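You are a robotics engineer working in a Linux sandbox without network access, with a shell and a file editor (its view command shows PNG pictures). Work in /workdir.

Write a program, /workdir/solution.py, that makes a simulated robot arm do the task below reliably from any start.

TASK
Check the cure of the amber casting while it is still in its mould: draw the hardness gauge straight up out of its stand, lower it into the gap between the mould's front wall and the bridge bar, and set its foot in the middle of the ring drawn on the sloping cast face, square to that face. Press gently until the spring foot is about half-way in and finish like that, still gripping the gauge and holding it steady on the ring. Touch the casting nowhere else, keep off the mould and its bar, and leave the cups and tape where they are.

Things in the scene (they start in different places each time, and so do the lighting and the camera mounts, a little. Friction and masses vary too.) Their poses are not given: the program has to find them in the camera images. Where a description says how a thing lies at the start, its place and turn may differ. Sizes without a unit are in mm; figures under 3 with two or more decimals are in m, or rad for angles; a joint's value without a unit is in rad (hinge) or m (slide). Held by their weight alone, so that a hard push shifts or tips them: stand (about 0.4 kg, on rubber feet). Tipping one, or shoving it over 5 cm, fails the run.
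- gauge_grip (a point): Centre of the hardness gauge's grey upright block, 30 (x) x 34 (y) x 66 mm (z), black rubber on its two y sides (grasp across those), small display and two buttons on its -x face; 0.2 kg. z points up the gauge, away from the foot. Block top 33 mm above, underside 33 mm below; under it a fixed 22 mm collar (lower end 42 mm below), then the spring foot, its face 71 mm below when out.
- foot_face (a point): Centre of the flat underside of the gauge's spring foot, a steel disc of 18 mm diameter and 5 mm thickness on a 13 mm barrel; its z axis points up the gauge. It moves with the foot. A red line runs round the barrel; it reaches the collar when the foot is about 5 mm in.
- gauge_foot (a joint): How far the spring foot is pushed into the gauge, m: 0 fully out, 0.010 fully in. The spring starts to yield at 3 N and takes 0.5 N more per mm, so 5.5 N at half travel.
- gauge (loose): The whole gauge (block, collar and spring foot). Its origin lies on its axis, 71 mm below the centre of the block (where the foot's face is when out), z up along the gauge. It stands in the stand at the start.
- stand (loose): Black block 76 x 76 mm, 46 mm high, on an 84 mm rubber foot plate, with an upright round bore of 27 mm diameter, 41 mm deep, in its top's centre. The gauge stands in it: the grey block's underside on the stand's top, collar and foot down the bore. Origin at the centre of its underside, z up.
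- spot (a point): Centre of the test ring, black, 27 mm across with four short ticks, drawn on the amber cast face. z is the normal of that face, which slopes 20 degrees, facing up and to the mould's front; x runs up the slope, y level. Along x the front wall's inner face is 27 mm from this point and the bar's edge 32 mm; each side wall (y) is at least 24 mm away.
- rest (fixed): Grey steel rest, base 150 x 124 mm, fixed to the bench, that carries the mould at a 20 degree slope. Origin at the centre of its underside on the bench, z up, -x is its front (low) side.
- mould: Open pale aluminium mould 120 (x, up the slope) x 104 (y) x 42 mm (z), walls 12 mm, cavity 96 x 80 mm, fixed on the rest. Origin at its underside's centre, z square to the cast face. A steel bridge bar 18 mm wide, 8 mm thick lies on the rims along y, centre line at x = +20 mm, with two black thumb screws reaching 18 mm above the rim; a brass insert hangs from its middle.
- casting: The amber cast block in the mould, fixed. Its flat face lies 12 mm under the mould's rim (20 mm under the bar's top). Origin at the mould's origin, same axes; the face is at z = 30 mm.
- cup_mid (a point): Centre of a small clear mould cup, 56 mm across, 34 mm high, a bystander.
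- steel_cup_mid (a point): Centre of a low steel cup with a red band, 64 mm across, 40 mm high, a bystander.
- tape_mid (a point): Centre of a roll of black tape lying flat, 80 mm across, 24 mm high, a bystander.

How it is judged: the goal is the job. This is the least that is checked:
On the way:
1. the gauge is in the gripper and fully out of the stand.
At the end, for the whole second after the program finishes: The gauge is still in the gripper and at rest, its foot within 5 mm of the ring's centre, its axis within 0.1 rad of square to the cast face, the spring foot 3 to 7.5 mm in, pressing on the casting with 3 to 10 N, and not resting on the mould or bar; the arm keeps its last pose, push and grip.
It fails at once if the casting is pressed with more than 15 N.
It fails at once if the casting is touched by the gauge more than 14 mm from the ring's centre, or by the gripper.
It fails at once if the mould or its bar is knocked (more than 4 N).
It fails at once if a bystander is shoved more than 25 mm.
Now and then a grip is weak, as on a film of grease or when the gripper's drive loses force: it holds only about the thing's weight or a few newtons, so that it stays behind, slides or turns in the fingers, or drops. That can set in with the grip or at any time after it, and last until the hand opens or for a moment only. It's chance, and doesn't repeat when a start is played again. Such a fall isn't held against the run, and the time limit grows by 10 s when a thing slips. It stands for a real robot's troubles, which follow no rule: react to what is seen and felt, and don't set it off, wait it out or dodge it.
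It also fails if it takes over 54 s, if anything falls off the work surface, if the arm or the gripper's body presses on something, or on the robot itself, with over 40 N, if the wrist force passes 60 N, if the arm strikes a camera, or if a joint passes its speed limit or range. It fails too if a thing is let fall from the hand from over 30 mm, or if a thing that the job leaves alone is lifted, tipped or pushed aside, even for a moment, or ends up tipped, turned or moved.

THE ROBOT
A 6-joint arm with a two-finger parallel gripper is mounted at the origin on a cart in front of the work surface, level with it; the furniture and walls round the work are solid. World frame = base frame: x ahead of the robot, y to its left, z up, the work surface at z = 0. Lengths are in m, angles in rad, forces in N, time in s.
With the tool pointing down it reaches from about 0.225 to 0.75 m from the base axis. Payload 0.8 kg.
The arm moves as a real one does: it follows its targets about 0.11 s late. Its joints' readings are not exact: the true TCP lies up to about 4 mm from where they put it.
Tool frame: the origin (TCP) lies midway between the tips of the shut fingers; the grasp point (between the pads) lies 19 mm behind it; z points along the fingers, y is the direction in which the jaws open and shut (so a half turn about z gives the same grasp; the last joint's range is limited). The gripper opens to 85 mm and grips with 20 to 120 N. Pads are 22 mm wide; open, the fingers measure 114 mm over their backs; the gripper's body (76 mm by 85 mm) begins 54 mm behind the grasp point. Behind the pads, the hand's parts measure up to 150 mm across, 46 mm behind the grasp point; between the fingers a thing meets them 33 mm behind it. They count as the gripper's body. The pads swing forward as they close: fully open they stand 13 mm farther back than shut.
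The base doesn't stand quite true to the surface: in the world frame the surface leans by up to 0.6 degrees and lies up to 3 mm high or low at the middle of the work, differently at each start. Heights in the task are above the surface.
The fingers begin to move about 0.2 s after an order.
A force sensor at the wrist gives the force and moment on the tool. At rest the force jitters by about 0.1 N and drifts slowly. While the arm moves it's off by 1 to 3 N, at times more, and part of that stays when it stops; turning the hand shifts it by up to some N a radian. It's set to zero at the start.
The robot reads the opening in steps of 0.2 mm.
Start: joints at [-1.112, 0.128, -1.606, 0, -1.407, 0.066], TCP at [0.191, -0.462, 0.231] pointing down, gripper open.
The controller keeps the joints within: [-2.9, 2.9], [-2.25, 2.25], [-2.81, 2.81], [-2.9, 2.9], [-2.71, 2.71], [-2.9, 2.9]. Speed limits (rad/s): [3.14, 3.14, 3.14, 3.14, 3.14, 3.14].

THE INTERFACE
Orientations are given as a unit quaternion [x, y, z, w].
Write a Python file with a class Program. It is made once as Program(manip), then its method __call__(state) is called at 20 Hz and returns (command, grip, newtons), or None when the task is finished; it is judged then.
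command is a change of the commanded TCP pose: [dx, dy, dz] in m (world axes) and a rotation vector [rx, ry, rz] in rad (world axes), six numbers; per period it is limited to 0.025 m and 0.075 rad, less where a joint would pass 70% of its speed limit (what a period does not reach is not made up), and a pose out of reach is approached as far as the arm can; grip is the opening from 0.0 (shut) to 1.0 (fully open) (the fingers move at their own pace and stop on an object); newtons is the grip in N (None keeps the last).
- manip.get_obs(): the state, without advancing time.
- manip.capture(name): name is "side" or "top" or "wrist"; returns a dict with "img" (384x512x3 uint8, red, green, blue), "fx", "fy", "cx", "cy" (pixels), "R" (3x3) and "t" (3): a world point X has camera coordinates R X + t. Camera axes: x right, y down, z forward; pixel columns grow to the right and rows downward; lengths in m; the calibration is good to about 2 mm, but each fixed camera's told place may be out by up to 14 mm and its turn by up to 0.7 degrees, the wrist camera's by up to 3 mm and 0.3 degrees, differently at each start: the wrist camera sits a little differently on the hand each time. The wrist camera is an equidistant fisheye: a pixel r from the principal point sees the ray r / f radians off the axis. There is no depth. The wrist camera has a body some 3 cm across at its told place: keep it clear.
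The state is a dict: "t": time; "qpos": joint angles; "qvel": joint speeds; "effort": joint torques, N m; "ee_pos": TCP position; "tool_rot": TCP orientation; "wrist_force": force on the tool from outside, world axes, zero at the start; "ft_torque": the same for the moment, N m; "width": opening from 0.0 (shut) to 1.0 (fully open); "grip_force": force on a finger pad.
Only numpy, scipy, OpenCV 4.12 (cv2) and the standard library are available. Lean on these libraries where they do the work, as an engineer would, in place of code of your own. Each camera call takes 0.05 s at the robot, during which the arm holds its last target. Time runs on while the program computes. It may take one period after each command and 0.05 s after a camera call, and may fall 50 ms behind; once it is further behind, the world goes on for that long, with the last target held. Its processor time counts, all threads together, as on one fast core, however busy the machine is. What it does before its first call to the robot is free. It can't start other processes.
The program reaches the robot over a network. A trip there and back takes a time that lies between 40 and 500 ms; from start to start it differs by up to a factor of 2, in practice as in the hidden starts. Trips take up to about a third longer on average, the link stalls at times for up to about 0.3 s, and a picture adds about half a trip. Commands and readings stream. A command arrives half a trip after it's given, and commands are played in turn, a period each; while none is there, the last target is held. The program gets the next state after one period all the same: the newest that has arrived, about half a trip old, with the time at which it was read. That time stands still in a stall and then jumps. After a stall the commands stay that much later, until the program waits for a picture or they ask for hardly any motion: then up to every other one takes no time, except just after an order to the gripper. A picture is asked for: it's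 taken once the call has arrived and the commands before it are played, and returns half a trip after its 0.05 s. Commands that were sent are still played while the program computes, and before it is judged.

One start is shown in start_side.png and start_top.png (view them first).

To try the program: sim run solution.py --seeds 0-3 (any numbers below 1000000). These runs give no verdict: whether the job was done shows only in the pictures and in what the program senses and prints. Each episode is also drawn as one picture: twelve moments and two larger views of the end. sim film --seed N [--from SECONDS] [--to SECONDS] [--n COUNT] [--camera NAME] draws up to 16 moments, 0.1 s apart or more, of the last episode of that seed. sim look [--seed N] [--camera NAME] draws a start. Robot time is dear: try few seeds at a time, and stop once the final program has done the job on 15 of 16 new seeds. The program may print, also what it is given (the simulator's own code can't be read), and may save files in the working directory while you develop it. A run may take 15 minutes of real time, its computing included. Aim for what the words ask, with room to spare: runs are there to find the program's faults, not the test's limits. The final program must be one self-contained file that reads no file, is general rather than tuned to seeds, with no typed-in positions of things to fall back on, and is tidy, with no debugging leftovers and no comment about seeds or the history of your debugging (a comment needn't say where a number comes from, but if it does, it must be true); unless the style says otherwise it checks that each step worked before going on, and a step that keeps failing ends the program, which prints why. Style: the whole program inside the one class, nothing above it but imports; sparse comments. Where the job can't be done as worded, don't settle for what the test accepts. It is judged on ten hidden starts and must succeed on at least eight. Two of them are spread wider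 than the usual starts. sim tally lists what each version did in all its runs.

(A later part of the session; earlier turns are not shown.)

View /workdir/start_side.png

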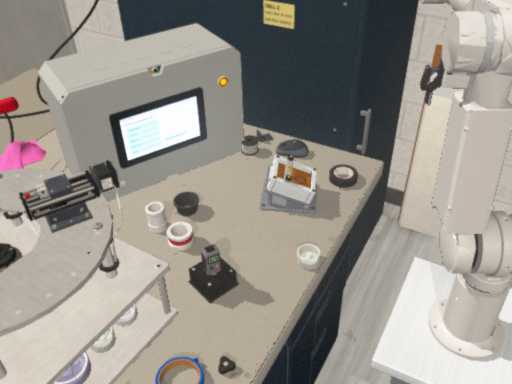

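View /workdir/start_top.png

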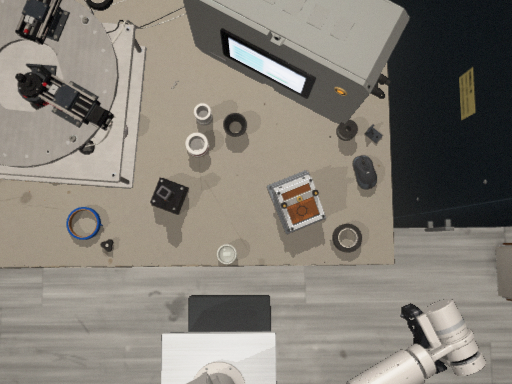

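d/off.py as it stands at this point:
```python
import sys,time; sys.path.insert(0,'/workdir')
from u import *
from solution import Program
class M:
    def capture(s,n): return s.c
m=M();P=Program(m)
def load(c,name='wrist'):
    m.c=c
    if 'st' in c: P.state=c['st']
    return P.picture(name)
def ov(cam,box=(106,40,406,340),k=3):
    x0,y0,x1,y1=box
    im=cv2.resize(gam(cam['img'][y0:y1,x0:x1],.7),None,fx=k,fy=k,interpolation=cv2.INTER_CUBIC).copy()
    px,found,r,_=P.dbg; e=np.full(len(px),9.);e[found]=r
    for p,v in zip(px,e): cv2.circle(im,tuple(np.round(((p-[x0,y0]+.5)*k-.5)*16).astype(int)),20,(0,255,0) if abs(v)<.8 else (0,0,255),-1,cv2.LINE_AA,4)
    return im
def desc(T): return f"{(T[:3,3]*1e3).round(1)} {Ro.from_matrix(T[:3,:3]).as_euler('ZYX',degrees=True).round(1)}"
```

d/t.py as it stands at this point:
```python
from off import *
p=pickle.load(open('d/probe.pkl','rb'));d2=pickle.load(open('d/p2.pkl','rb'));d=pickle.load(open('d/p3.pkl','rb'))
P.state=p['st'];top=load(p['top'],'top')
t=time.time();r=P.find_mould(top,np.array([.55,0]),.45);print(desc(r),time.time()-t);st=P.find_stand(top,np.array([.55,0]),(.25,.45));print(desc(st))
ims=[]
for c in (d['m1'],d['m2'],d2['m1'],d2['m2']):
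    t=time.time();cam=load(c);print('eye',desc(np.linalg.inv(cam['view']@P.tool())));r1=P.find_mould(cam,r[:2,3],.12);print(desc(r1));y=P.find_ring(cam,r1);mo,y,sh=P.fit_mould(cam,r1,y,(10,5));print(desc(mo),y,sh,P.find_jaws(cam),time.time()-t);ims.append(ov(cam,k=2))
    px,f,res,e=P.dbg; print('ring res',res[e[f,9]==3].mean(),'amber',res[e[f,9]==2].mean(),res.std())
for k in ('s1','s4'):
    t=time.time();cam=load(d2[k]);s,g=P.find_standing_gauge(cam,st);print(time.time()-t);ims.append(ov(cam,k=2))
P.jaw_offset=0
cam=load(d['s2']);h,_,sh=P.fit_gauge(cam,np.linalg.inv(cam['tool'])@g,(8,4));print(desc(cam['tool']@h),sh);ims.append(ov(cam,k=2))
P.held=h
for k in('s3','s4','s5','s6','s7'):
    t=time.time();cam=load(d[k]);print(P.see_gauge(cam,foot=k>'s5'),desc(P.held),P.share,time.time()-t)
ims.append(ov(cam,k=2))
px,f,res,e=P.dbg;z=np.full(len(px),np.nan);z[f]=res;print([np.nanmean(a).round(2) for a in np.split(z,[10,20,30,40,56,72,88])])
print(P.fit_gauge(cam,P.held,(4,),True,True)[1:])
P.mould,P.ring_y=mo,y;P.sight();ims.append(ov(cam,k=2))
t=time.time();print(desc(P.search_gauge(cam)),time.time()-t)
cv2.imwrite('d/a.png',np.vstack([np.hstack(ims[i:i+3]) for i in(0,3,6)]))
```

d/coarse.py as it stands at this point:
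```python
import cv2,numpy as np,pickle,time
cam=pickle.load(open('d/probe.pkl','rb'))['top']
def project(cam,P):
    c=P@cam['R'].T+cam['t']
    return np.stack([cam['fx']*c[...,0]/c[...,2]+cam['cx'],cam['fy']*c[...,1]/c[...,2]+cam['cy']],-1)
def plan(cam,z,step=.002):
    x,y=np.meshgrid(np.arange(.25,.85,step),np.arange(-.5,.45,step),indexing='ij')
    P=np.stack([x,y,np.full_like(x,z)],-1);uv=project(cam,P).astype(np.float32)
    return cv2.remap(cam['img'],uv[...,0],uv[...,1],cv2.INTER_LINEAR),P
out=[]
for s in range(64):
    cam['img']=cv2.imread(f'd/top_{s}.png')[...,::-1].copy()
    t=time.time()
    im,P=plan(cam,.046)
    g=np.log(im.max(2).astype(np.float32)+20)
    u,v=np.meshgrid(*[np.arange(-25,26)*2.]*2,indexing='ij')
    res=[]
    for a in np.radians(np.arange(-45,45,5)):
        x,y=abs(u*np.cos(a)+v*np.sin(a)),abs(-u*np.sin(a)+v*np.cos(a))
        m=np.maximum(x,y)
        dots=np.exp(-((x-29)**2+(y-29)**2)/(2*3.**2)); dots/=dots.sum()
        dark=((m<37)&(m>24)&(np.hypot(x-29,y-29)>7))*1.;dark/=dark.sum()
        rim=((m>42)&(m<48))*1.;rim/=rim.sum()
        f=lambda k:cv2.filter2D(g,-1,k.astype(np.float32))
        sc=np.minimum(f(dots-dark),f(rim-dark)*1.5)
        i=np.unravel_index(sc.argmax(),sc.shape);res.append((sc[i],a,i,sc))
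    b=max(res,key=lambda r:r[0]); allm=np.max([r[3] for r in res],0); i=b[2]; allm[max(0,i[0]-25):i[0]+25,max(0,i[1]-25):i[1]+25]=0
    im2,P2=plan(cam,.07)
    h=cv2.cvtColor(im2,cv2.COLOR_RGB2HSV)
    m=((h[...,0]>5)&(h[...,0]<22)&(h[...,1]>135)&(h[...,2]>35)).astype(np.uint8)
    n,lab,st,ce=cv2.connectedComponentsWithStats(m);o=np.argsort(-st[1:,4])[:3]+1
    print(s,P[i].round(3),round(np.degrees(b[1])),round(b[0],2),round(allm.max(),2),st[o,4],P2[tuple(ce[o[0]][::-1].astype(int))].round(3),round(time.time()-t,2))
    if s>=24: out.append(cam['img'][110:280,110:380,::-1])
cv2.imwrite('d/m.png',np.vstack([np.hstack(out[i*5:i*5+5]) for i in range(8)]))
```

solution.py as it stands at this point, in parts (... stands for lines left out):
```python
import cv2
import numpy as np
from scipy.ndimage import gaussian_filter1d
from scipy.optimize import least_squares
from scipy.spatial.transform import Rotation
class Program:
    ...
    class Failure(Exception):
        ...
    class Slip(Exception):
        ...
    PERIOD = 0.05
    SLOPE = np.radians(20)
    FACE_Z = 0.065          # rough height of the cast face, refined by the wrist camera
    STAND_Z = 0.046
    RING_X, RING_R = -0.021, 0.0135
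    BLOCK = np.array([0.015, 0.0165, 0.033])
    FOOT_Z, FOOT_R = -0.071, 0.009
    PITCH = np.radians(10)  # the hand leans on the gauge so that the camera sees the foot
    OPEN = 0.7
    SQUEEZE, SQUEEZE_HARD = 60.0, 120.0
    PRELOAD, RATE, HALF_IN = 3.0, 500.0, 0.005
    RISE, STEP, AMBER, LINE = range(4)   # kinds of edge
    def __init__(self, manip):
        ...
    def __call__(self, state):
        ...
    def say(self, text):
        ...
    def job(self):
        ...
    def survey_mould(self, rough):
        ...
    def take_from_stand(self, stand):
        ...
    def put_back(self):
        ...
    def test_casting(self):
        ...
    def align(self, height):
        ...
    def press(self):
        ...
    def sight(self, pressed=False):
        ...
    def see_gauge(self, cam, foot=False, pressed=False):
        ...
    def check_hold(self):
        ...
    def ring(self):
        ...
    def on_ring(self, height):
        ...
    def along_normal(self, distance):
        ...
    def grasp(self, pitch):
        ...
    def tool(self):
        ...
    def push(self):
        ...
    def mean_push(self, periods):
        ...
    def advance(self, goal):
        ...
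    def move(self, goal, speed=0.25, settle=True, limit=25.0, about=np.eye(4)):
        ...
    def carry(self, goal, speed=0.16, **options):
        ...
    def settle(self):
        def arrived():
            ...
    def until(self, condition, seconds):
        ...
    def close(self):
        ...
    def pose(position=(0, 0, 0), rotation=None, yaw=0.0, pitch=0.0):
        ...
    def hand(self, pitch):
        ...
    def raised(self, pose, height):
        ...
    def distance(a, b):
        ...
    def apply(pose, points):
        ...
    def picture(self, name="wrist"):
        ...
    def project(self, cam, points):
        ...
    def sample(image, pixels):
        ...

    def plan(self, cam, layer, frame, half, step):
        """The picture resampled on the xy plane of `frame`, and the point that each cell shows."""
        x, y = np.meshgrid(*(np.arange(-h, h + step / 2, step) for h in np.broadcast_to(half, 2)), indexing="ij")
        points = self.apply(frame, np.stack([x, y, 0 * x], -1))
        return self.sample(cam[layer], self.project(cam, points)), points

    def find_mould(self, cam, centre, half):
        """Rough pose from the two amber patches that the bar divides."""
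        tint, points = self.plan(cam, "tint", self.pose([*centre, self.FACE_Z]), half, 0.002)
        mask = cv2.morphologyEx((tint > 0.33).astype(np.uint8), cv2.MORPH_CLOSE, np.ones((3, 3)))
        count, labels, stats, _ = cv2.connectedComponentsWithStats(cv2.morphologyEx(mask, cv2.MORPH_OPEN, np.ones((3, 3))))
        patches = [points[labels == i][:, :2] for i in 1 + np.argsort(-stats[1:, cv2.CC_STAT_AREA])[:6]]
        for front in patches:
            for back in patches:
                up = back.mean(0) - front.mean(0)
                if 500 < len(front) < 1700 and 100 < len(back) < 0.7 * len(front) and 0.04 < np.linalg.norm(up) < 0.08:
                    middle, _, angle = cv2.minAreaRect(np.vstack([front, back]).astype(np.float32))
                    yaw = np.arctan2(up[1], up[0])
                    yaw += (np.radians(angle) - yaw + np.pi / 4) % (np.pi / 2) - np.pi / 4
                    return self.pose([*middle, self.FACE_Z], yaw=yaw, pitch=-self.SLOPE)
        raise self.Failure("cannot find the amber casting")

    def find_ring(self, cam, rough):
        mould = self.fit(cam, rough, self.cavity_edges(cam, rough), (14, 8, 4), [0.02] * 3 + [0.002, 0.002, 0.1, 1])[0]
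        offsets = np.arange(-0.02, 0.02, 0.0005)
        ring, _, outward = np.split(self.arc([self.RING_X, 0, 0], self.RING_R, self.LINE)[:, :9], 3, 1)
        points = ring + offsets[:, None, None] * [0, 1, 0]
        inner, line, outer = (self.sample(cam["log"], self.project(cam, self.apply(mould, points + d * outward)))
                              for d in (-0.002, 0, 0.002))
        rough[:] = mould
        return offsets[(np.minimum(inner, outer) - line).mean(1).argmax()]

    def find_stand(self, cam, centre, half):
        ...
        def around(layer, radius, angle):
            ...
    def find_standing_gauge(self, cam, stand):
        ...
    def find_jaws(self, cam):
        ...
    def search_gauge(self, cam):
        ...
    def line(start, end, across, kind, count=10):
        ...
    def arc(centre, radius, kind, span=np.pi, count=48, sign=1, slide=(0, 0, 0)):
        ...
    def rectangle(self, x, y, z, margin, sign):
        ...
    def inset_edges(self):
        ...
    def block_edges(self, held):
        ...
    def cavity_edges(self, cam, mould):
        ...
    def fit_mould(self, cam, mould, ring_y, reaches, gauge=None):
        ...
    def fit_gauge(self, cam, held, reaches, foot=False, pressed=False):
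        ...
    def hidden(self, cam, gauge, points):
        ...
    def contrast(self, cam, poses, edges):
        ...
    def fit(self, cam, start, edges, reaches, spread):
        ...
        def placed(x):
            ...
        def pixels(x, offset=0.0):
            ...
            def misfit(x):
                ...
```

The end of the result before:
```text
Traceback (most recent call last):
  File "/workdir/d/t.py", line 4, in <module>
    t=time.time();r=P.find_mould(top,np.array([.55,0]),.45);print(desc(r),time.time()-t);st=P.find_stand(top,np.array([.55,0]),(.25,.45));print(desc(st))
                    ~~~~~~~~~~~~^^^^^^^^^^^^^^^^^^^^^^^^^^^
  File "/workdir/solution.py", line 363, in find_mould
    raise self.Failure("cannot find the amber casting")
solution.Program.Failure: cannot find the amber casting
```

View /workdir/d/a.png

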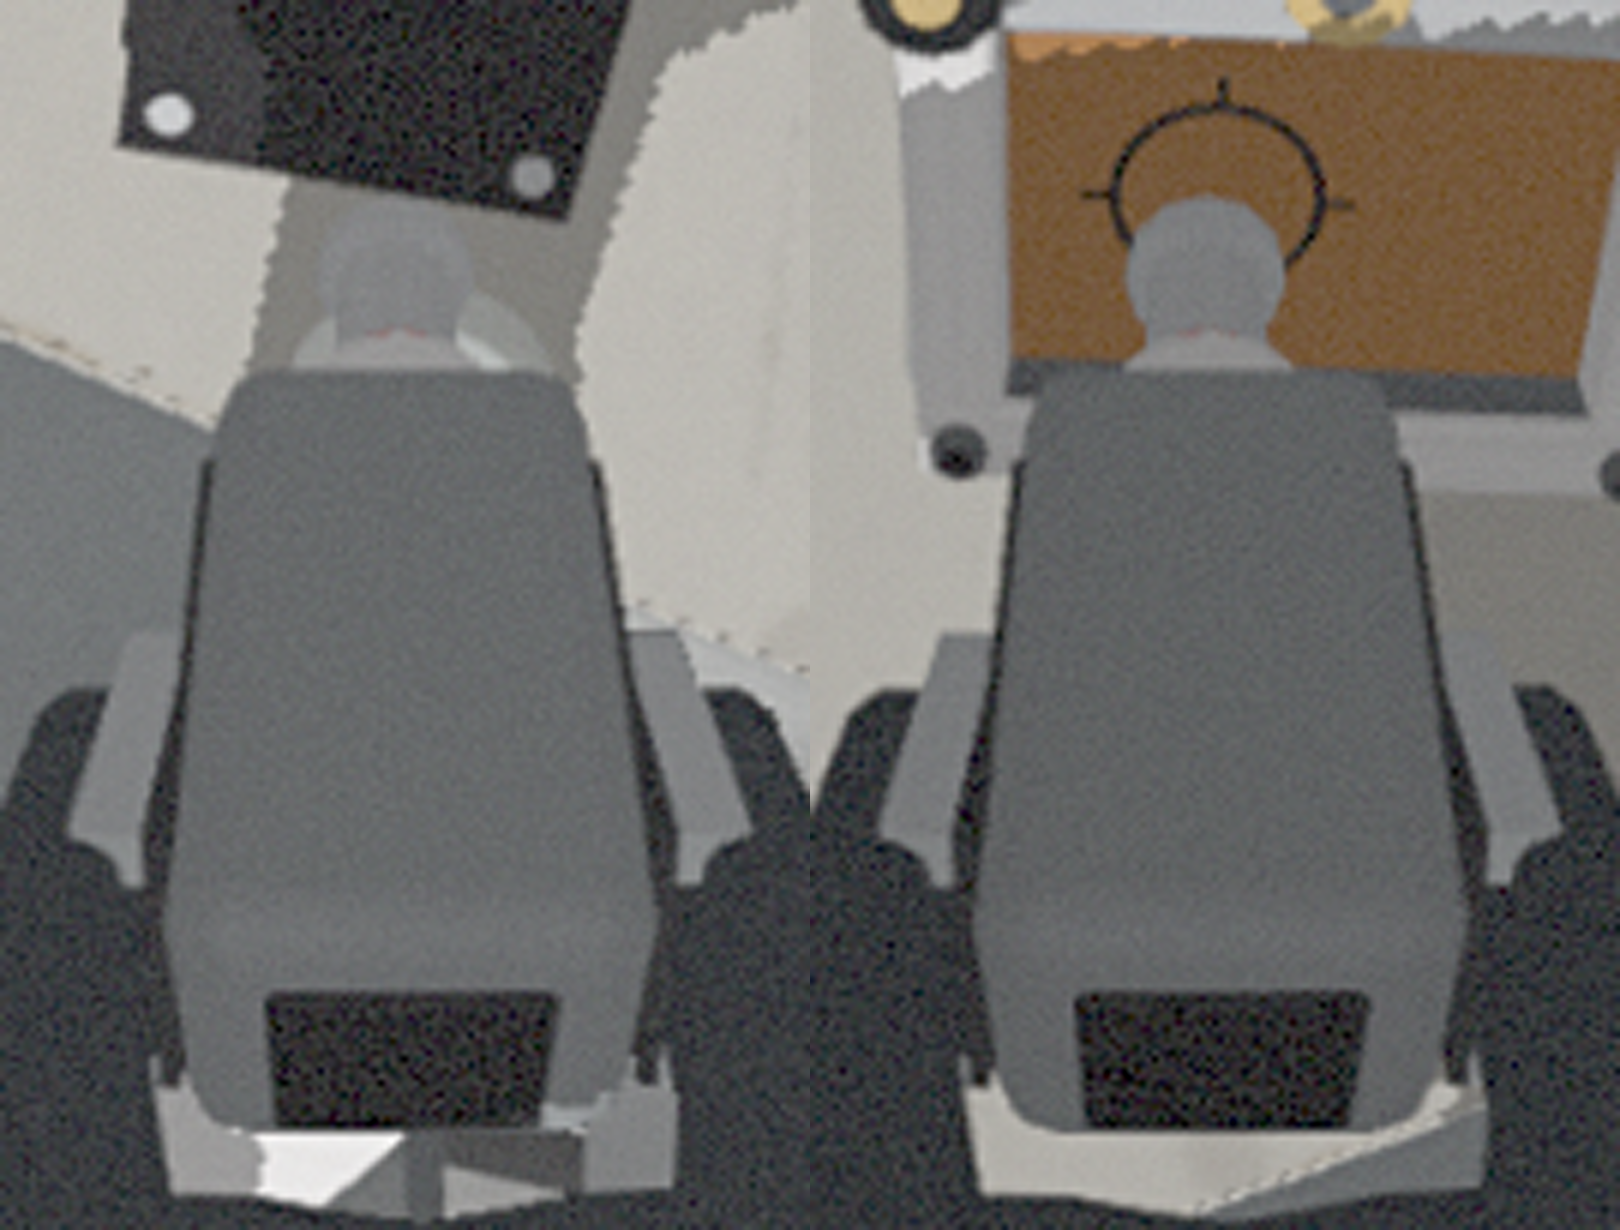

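```bash
cd /workdir; python3 - <<'E'
s=open('solution.py').read()
a=s.index('    def find_mould');b=s.index('    def find_ring')
s=s[:a]+'''    def find_mould(self, cam, centre, half):
        """Rough pose from the two amber patches that the bar divides."""
        def amber(centre, half):
            tint, points = self.plan(cam, "tint", self.pose([*centre, self.FACE_Z]), half, 0.002)
            return np.clip((tint - 0.27) / 0.1, 0, 1), points

        mask, points = amber(centre, half)
        mask, points = amber(points.reshape(-1, 3)[cv2.blur(mask, (41, 41)).argmax(), :2], 0.09)
        u, v = np.mgrid[-36:37, -36:37] * 0.002
        yaws, scores = np.radians(np.arange(-120, 121, 4)), []
        for yaw in yaws:
            x, y = (u * np.cos(yaw) + v * np.sin(yaw)) / np.cos(self.SLOPE), v * np.cos(yaw) - u * np.sin(yaw)
            face = (np.abs(x) < 0.048) & (np.abs(y) < 0.04) & (np.abs(x - 0.016) > 0.009)
            frame = (np.abs(x) < 0.058) & (np.abs(y) < 0.05) & ~face
            scores.append(cv2.filter2D(mask, -1, np.float32(face / face.sum() - frame / frame.sum())))
        k, i, j = np.unravel_index(np.argmax(scores), np.shape(scores))
        if scores[k][i, j] < 0.35:
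            raise self.Failure("cannot find the amber casting")
        self.sc = scores[k][i, j]
        return self.pose(points[i, j], yaw=yaws[k], pitch=-self.SLOPE)

'''+s[b:]
open('solution.py','w').write(s)
E
cat > d/t2.py <<'E'
from off import *
p=pickle.load(open('d/probe.pkl','rb'));P.state=p['st'];c=p['top']
o=[]
for s in range(64):
    c['img']=cv2.imread(f'd/top_{s}.png')[...,::-1].copy();top=load(c,'top');r=P.find_mould(top,np.array([.55,0]),.45);st=P.find_stand(top,np.array([.55,0]),(.25,.45))
    o.append(f"{s}:{r[0,3]:.2f},{r[1,3]:.2f},{np.degrees(np.arctan2(r[1,0],r[0,0])):.0f},{P.sc:.2f}|{st[0,3]:.2f},{st[1,3]:.2f}")
print('  '.join(o))
E
python3 d/t2.py; python3 d/t.py
```

View /workdir/d/a.png

```text
0:0.56,-0.23,-28,0.84|0.47,0.06  1:0.59,-0.15,24,0.87|0.50,0.08  2:0.58,-0.19,-24,0.84|0.54,0.17  3:0.50,-0.19,4,0.87|0.54,0.15  4:0.56,-0.17,-24,0.84|0.47,0.19  5:0.53,-0.04,-12,0.88|0.43,0.18  6:0.55,-0.15,-8,0.87|0.45,0.16  7:0.62,-0.16,-16,0.83|0.46,0.09  8:0.44,-0.13,16,0.85|0.57,0.18  9:0.56,-0.16,16,0.87|0.55,0.08  10:0.54,-0.19,-20,0.85|0.45,0.25  11:0.49,-0.05,-28,0.89|0.42,0.12  12:0.51,-0.13,-20,0.87|0.57,0.11  13:0.56,-0.22,-12,0.85|0.47,0.08  14:0.49,-0.10,20,0.86|0.58,0.11  15:0.54,-0.20,-28,0.85|0.52,0.04  16:0.48,-0.05,-8,0.88|0.58,0.14  17:0.60,-0.25,-8,0.84|0.44,0.21  18:0.63,-0.22,-24,0.84|0.58,0.10  19:0.45,-0.02,-24,0.83|0.49,0.18  20:0.58,-0.09,0,0.85|0.50,0.13  21:0.48,-0.09,-24,0.83|0.46,0.19  22:0.57,-0.14,8,0.86|0.48,0.01  23:0.58,-0.06,-24,0.86|0.48,0.13  24:0.50,-0.12,0,0.87|0.49,0.12  25:0.54,-0.22,-8,0.82|0.57,0.17  26:0.47,-0.15,12,0.86|0.49,0.25  27:0.57,-0.20,-12,0.86|0.45,0.25  28:0.50,-0.09,-24,0.87|0.63,0.08  29:0.51,-0.04,-12,0.87|0.48,0.16  30:0.50,-0.22,4,0.86|0.45,0.13  31:0.58,-0.16,0,0.86|0.51,0.17  32:0.55,-0.12,-12,0.86|0.52,0.09  33:0.53,-0.10,-12,0.87|0.54,0.06  34:0.47,-0.14,8,0.84|0.50,0.18  35:0.53,-0.25,24,0.85|0.43,0.23  36:0.49,-0.25,-8,0.87|0.49,0.19  37:0.50,-0.18,8,0.87|0.51,0.09  38:0.54,-0.22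,4,0.87|0.55,0.13  39:0.45,-0.14,-12,0.86|0.44,0.12  40:0.50,-0.20,-28,0.88|0.48,0.10  41:0.54,-0.14,20,0.85|0.43,0.08  42:0.55,-0.23,8,0.86|0.61,0.08  43:0.47,-0.19,20,0.85|0.49,0.04  44:0.62,-0.23,28,0.86|0.51,0.17  45:0.55,-0.03,20,0.84|0.40,0.20  46:0.59,-0.29,8,0.84|0.52,0.20  47:0.57,-0.09,-20,0.86|0.47,0.13  48:0.62,-0.16,12,0.86|0.58,0.08  49:0.60,-0.15,4,0.84|0.54,0.04  50:0.60,-0.18,24,0.85|0.53,0.03  51:0.57,-0.21,-16,0.83|0.48,0.19  52:0.55,-0.16,-28,0.87|0.56,0.09  53:0.54,-0.16,24,0.87|0.57,0.08  54:0.58,-0.22,4,0.85|0.50,0.16  55:0.54,-0.07,-16,0.87|0.51,0.09  56:0.47,-0.18,12,0.83|0.44,0.18  57:0.48,-0.06,-8,0.88|0.42,0.16  58:0.60,0.00,-16,0.87|0.55,0.17  59:0.66,-0.18,-8,0.83|0.62,0.01  60:0.66,-0.25,28,0.85|0.46,0.18  61:0.50,-0.12,12,0.87|0.64,0.05  62:0.44,-0.13,-12,0.87|0.48,0.11  63:0.57,-0.07,0,0.86|0.55,0.13
[ 562. -232.   65.] [-28. -20.   0.] 0.07531857490539551
[470.  60.  46.] [15.  0.  0.]
eye [  72.    -0.5 -142.5] [ 90.   -0.  -16.5]
[ 556. -234.   65.] [-28. -20.   0.]
[ 552.3 -231.4   67.8] [-27.3 -20.    0. ] 0.012829396613326998 1.0 -0.001 0.10819864273071289
ring res -0.06647522641221891 amber 0.12116001779505393 0.23808690916890274
eye [  71.9   -0.5 -142.3] [ 89.9  -0.  -16.5]
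[ 548. -230.   65.] [-28. -20.   0.]
[ 552.3 -231.5   69.5] [-27.5 -19.4   0.9] 0.012529690650334524 0.9513888888888888 -0.001 0.1120293140411377
ring res 0.043541085910164916 amber -0.1469386369035157 0.37376481144024415
eye [  72.    -0.5 -142.4] [ 90.   -0.  -16.5]
[ 548. -230.   65.] [-28. -20.   0.]
[ 552.3 -231.3   69.1] [-27.3 -19.4   0.3] 0.012612771260226377 0.9861111111111112 -0.001 0.10823392868041992
ring res 0.04121640560480271 amber -0.13118487787888267 0.3408179821985963
eye [  71.9   -0.5 -142.2] [ 90.   -0.  -16.5]
[ 548. -230.   65.] [-28. -20.   0.]
[ 552.3 -231.6   69.8] [-27.5 -19.4   0.9] 0.012473516988950552 0.9166666666666666 -0.001 0.10684823989868164
ring res 0.0659510649396295 amber -0.16931014004488634 0.41825485060984396
  8.0 s  stand [0.4598 0.0555 0.0479] gauge [0.46   0.0548 0.0809] 29.3 [np.float64(0.84), np.float64(0.25)]
0.050804853439331055
 12.8 s  stand [0.4599 0.0547 0.0474] gauge [0.4602 0.0544 0.0804] 29.8 [np.float64(0.88), np.float64(0.3)]
0.0535280704498291
[461.1  54.6  82.6] [29.4  1.   0.6] 0.9204545454545454
(0.0, np.float64(0.00020192179876306126), 0.0017803334809186166) [  3.3   0.6 -10.8] [   0.7   18.9 -179.2] 0.9318181818181818 0.010303497314453125
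(0.0, np.float64(0.0005268162559121652), 0.003156062229927853) [  3.    0.6 -10.4] [   0.7   18.8 -179.2] 0.9659090909090909 0.008943319320678711
(0.0, np.float64(0.00019258219121078202), 0.0030338601927299242) [  2.9   0.6 -10.2] [   0.6   18.8 -179.1] 1.0 0.009333372116088867
(np.float64(-8.686422425091161e-07), np.float64(0.00012085367670581103), 0.010717742830450426) [  3.    0.6 -10.1] [   0.7   19.4 -179.3] 0.9375 0.021642684936523438
(np.float64(-9.501110570141205e-07), np.float64(8.801442826213561e-05), 0.00030786869623068263) [  3.    0.7 -10.2] [   0.7   19.4 -179.3] 0.9732142857142857 0.02185654640197754
[np.float64(-0.77), np.float64(0.18), np.float64(-0.63), np.float64(0.22), np.float64(0.04), np.float64(-0.02), np.float64(-0.35), np.float64(0.2)]
(np.float64(-0.002332305440224924), np.float64(0.9910714285714286))
 20.0 s  sight [ 8.3  1.8 30.4] tilt 0.019 slid 0.0 0.001 share 1.00 0.97 ring [ 540.8 -211.2   62.3] grip 60
[ 1.   0.6 -8.2] [   0.6   19.4 -179.3] 0.11039543151855469
```

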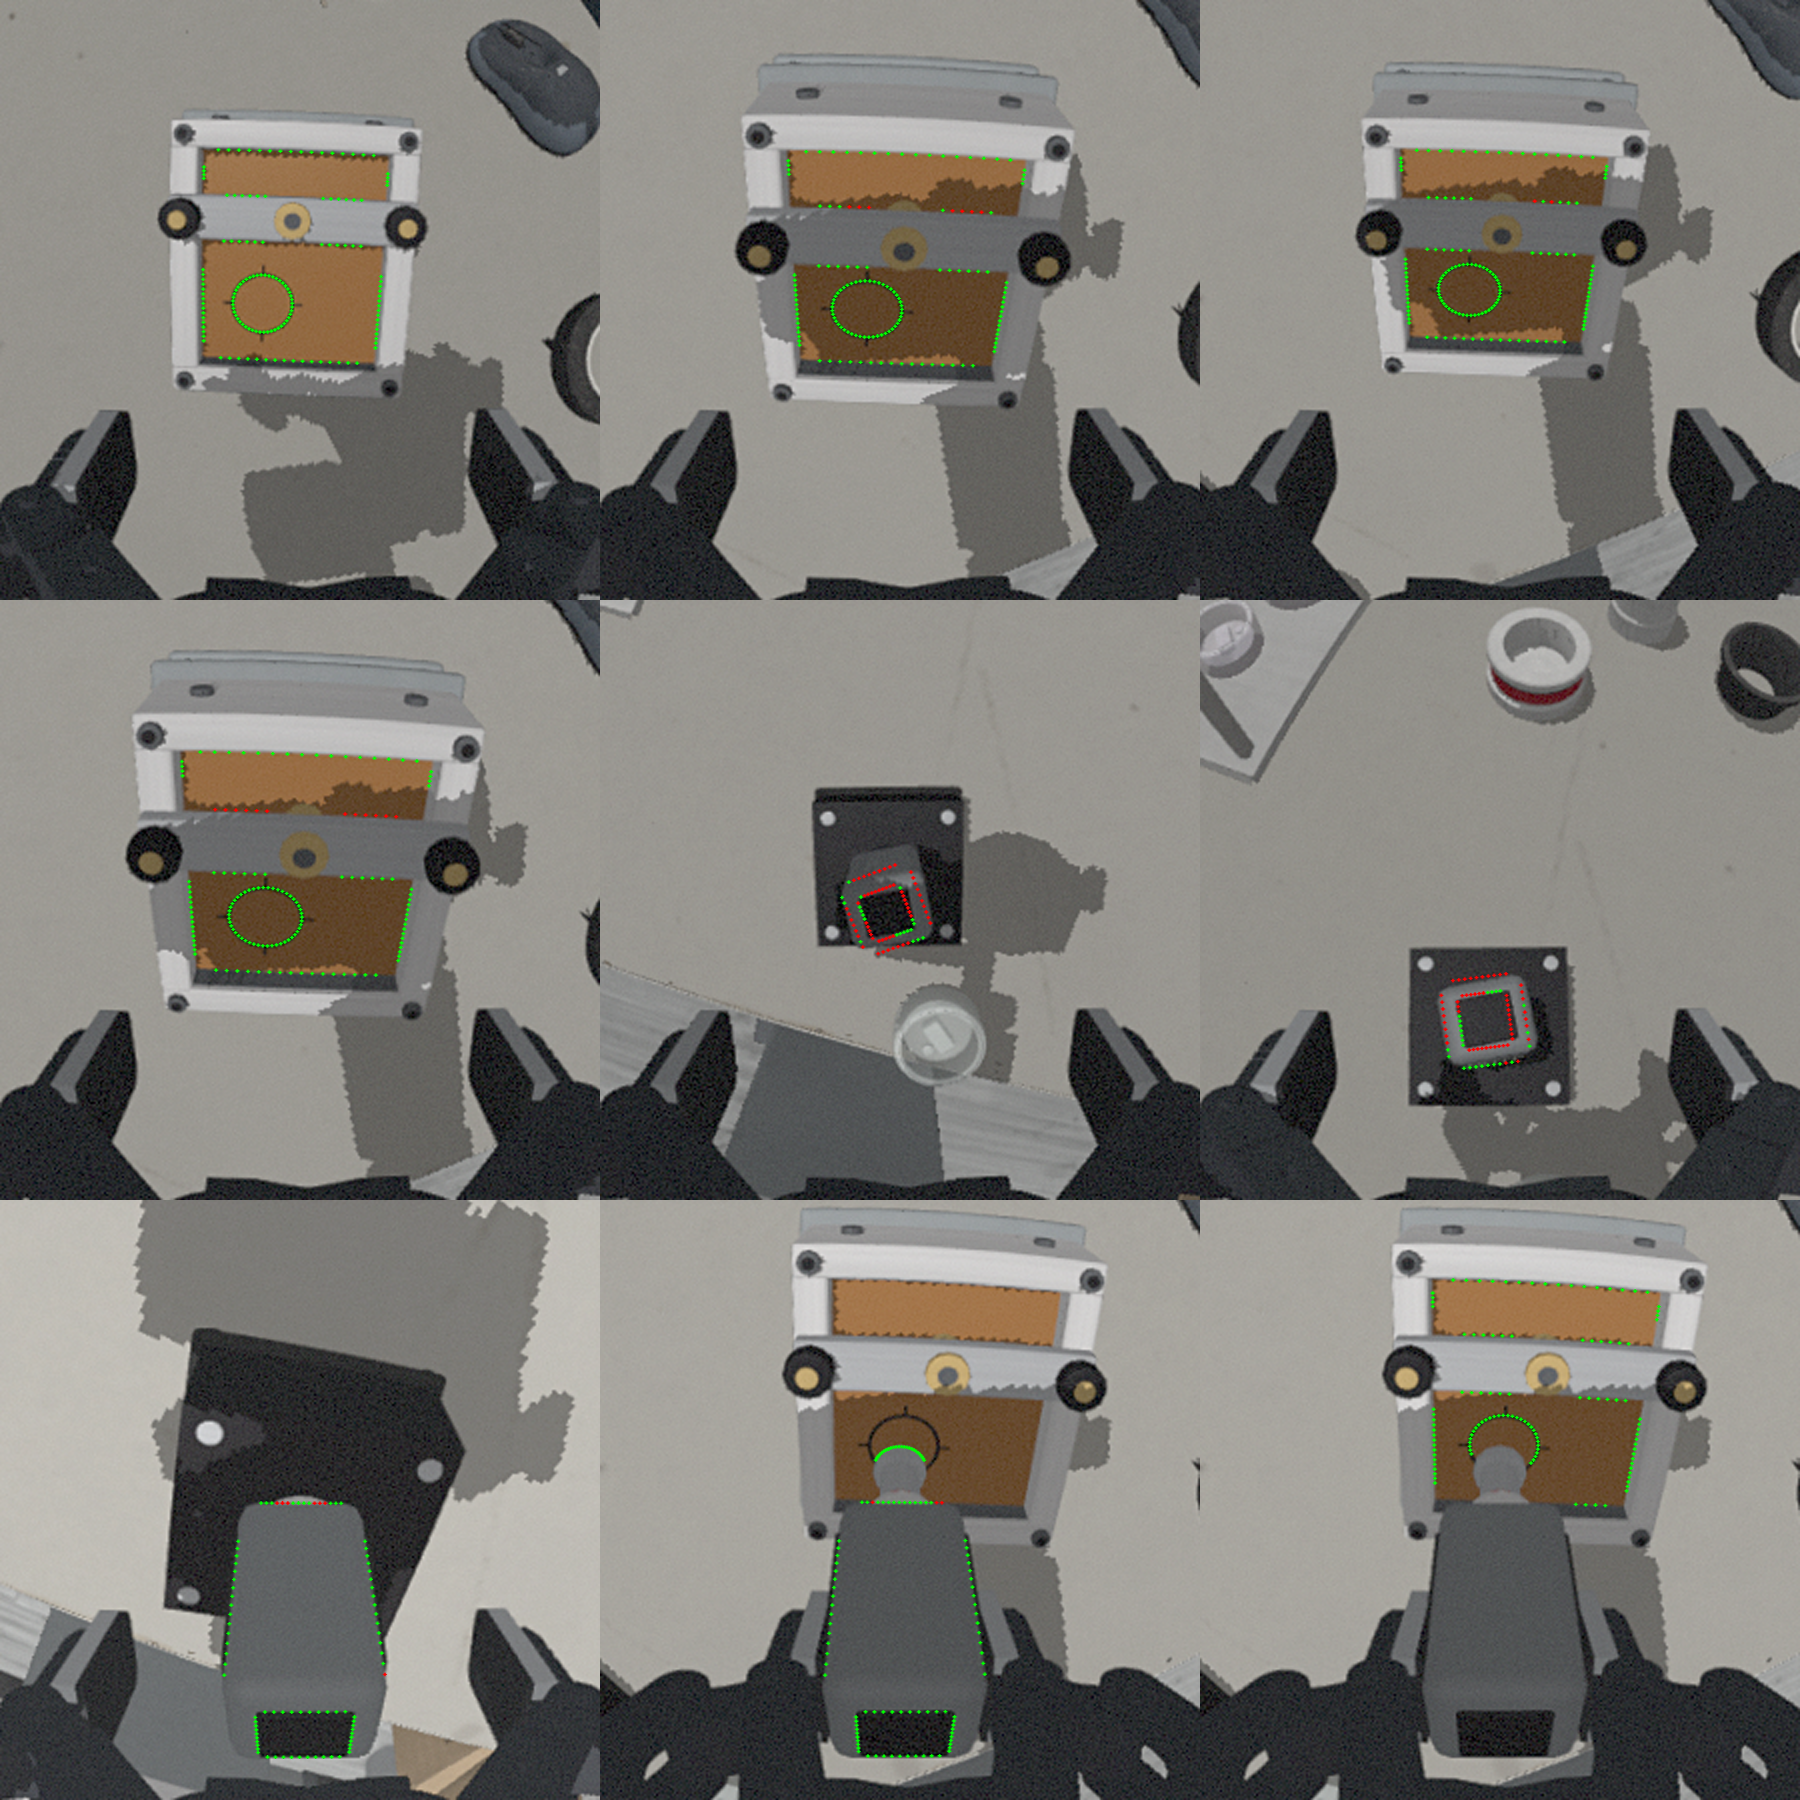

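```bash
cd /workdir; cat > d/t3.py <<'E'
from off import *
d2=pickle.load(open('d/p2.pkl','rb'));d=pickle.load(open('d/p3.pkl','rb'))
cam=load(d['m1'])
G=P.pose([.4601,.0546,.0806],yaw=np.radians(29.6))
def res(cam,T,edges):
    P.fit(cam,T,edges,(3,2),[1e-7]*7); px,f,r,e=P.dbg; z=np.full(len(px),np.nan);z[f]=r
    sc=np.linalg.norm(P.project(cam,P.apply(T,edges[:,:3]+.001*edges[:,6:9]))-px,axis=1)
    return -z/sc
for k,c in [('s1',d2['s1']),('s2',d2['s2']),('s3',d2['s3']),('s4',d2['s4']),('s5',d2['s5']),('t1',d['s1']),('t2',d['s2'])]:
    cam=load(c);h=np.linalg.inv(cam['tool'])@G
    z=res(cam,G,P.block_edges(h));print(k,np.array([np.nanmedian(a) for a in np.split(z,[10,20,30,40,56,72])]).round(2))
h=P.pose([.003,.0006,-.0095],Ro.from_euler('ZYX',[.6,19.5,-179.3],degrees=True).as_matrix())
cam=load(d['s2']);print(desc(np.linalg.inv(cam['tool'])@G))
im=cv2.resize(gam(cam['img'][180:335,200:315],.6),None,fx=8,fy=8,interpolation=cv2.INTER_CUBIC).copy()
cv2.imwrite('d/a.png',im)
E
python3 d/t3.py 2>&1 | grep -v -i warn
```

```text
  z=res(cam,G,P.block_edges(h));print(k,np.array([np.nanmedian(a) for a in np.split(z,[10,20,30,40,56,72])]).round(2))
s1 [ 0.   -0.2  -0.21  0.31 -0.21  0.22  0.25]
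s2 [ 0.53 -0.16 -0.38  0.34 -0.45  0.18  0.41]
s3 [ 1.02 -0.07 -0.62  0.15 -0.24  0.    0.27]
s4 [ 0.    0.36 -0.   -0.18 -0.11  0.89  0.23]
s5 [ 0.   -0.4   0.    0.2  -0.22  0.22  0.25]
t1 [ 0.41  0.32 -0.18 -0.16 -0.34 -0.33  0.39]
t2 [  nan  0.89 -1.09 -0.73  0.24 -0.7   0.  ]
[ 3.   0.  -8.6] [   0.4   19.9 -179.8]
```

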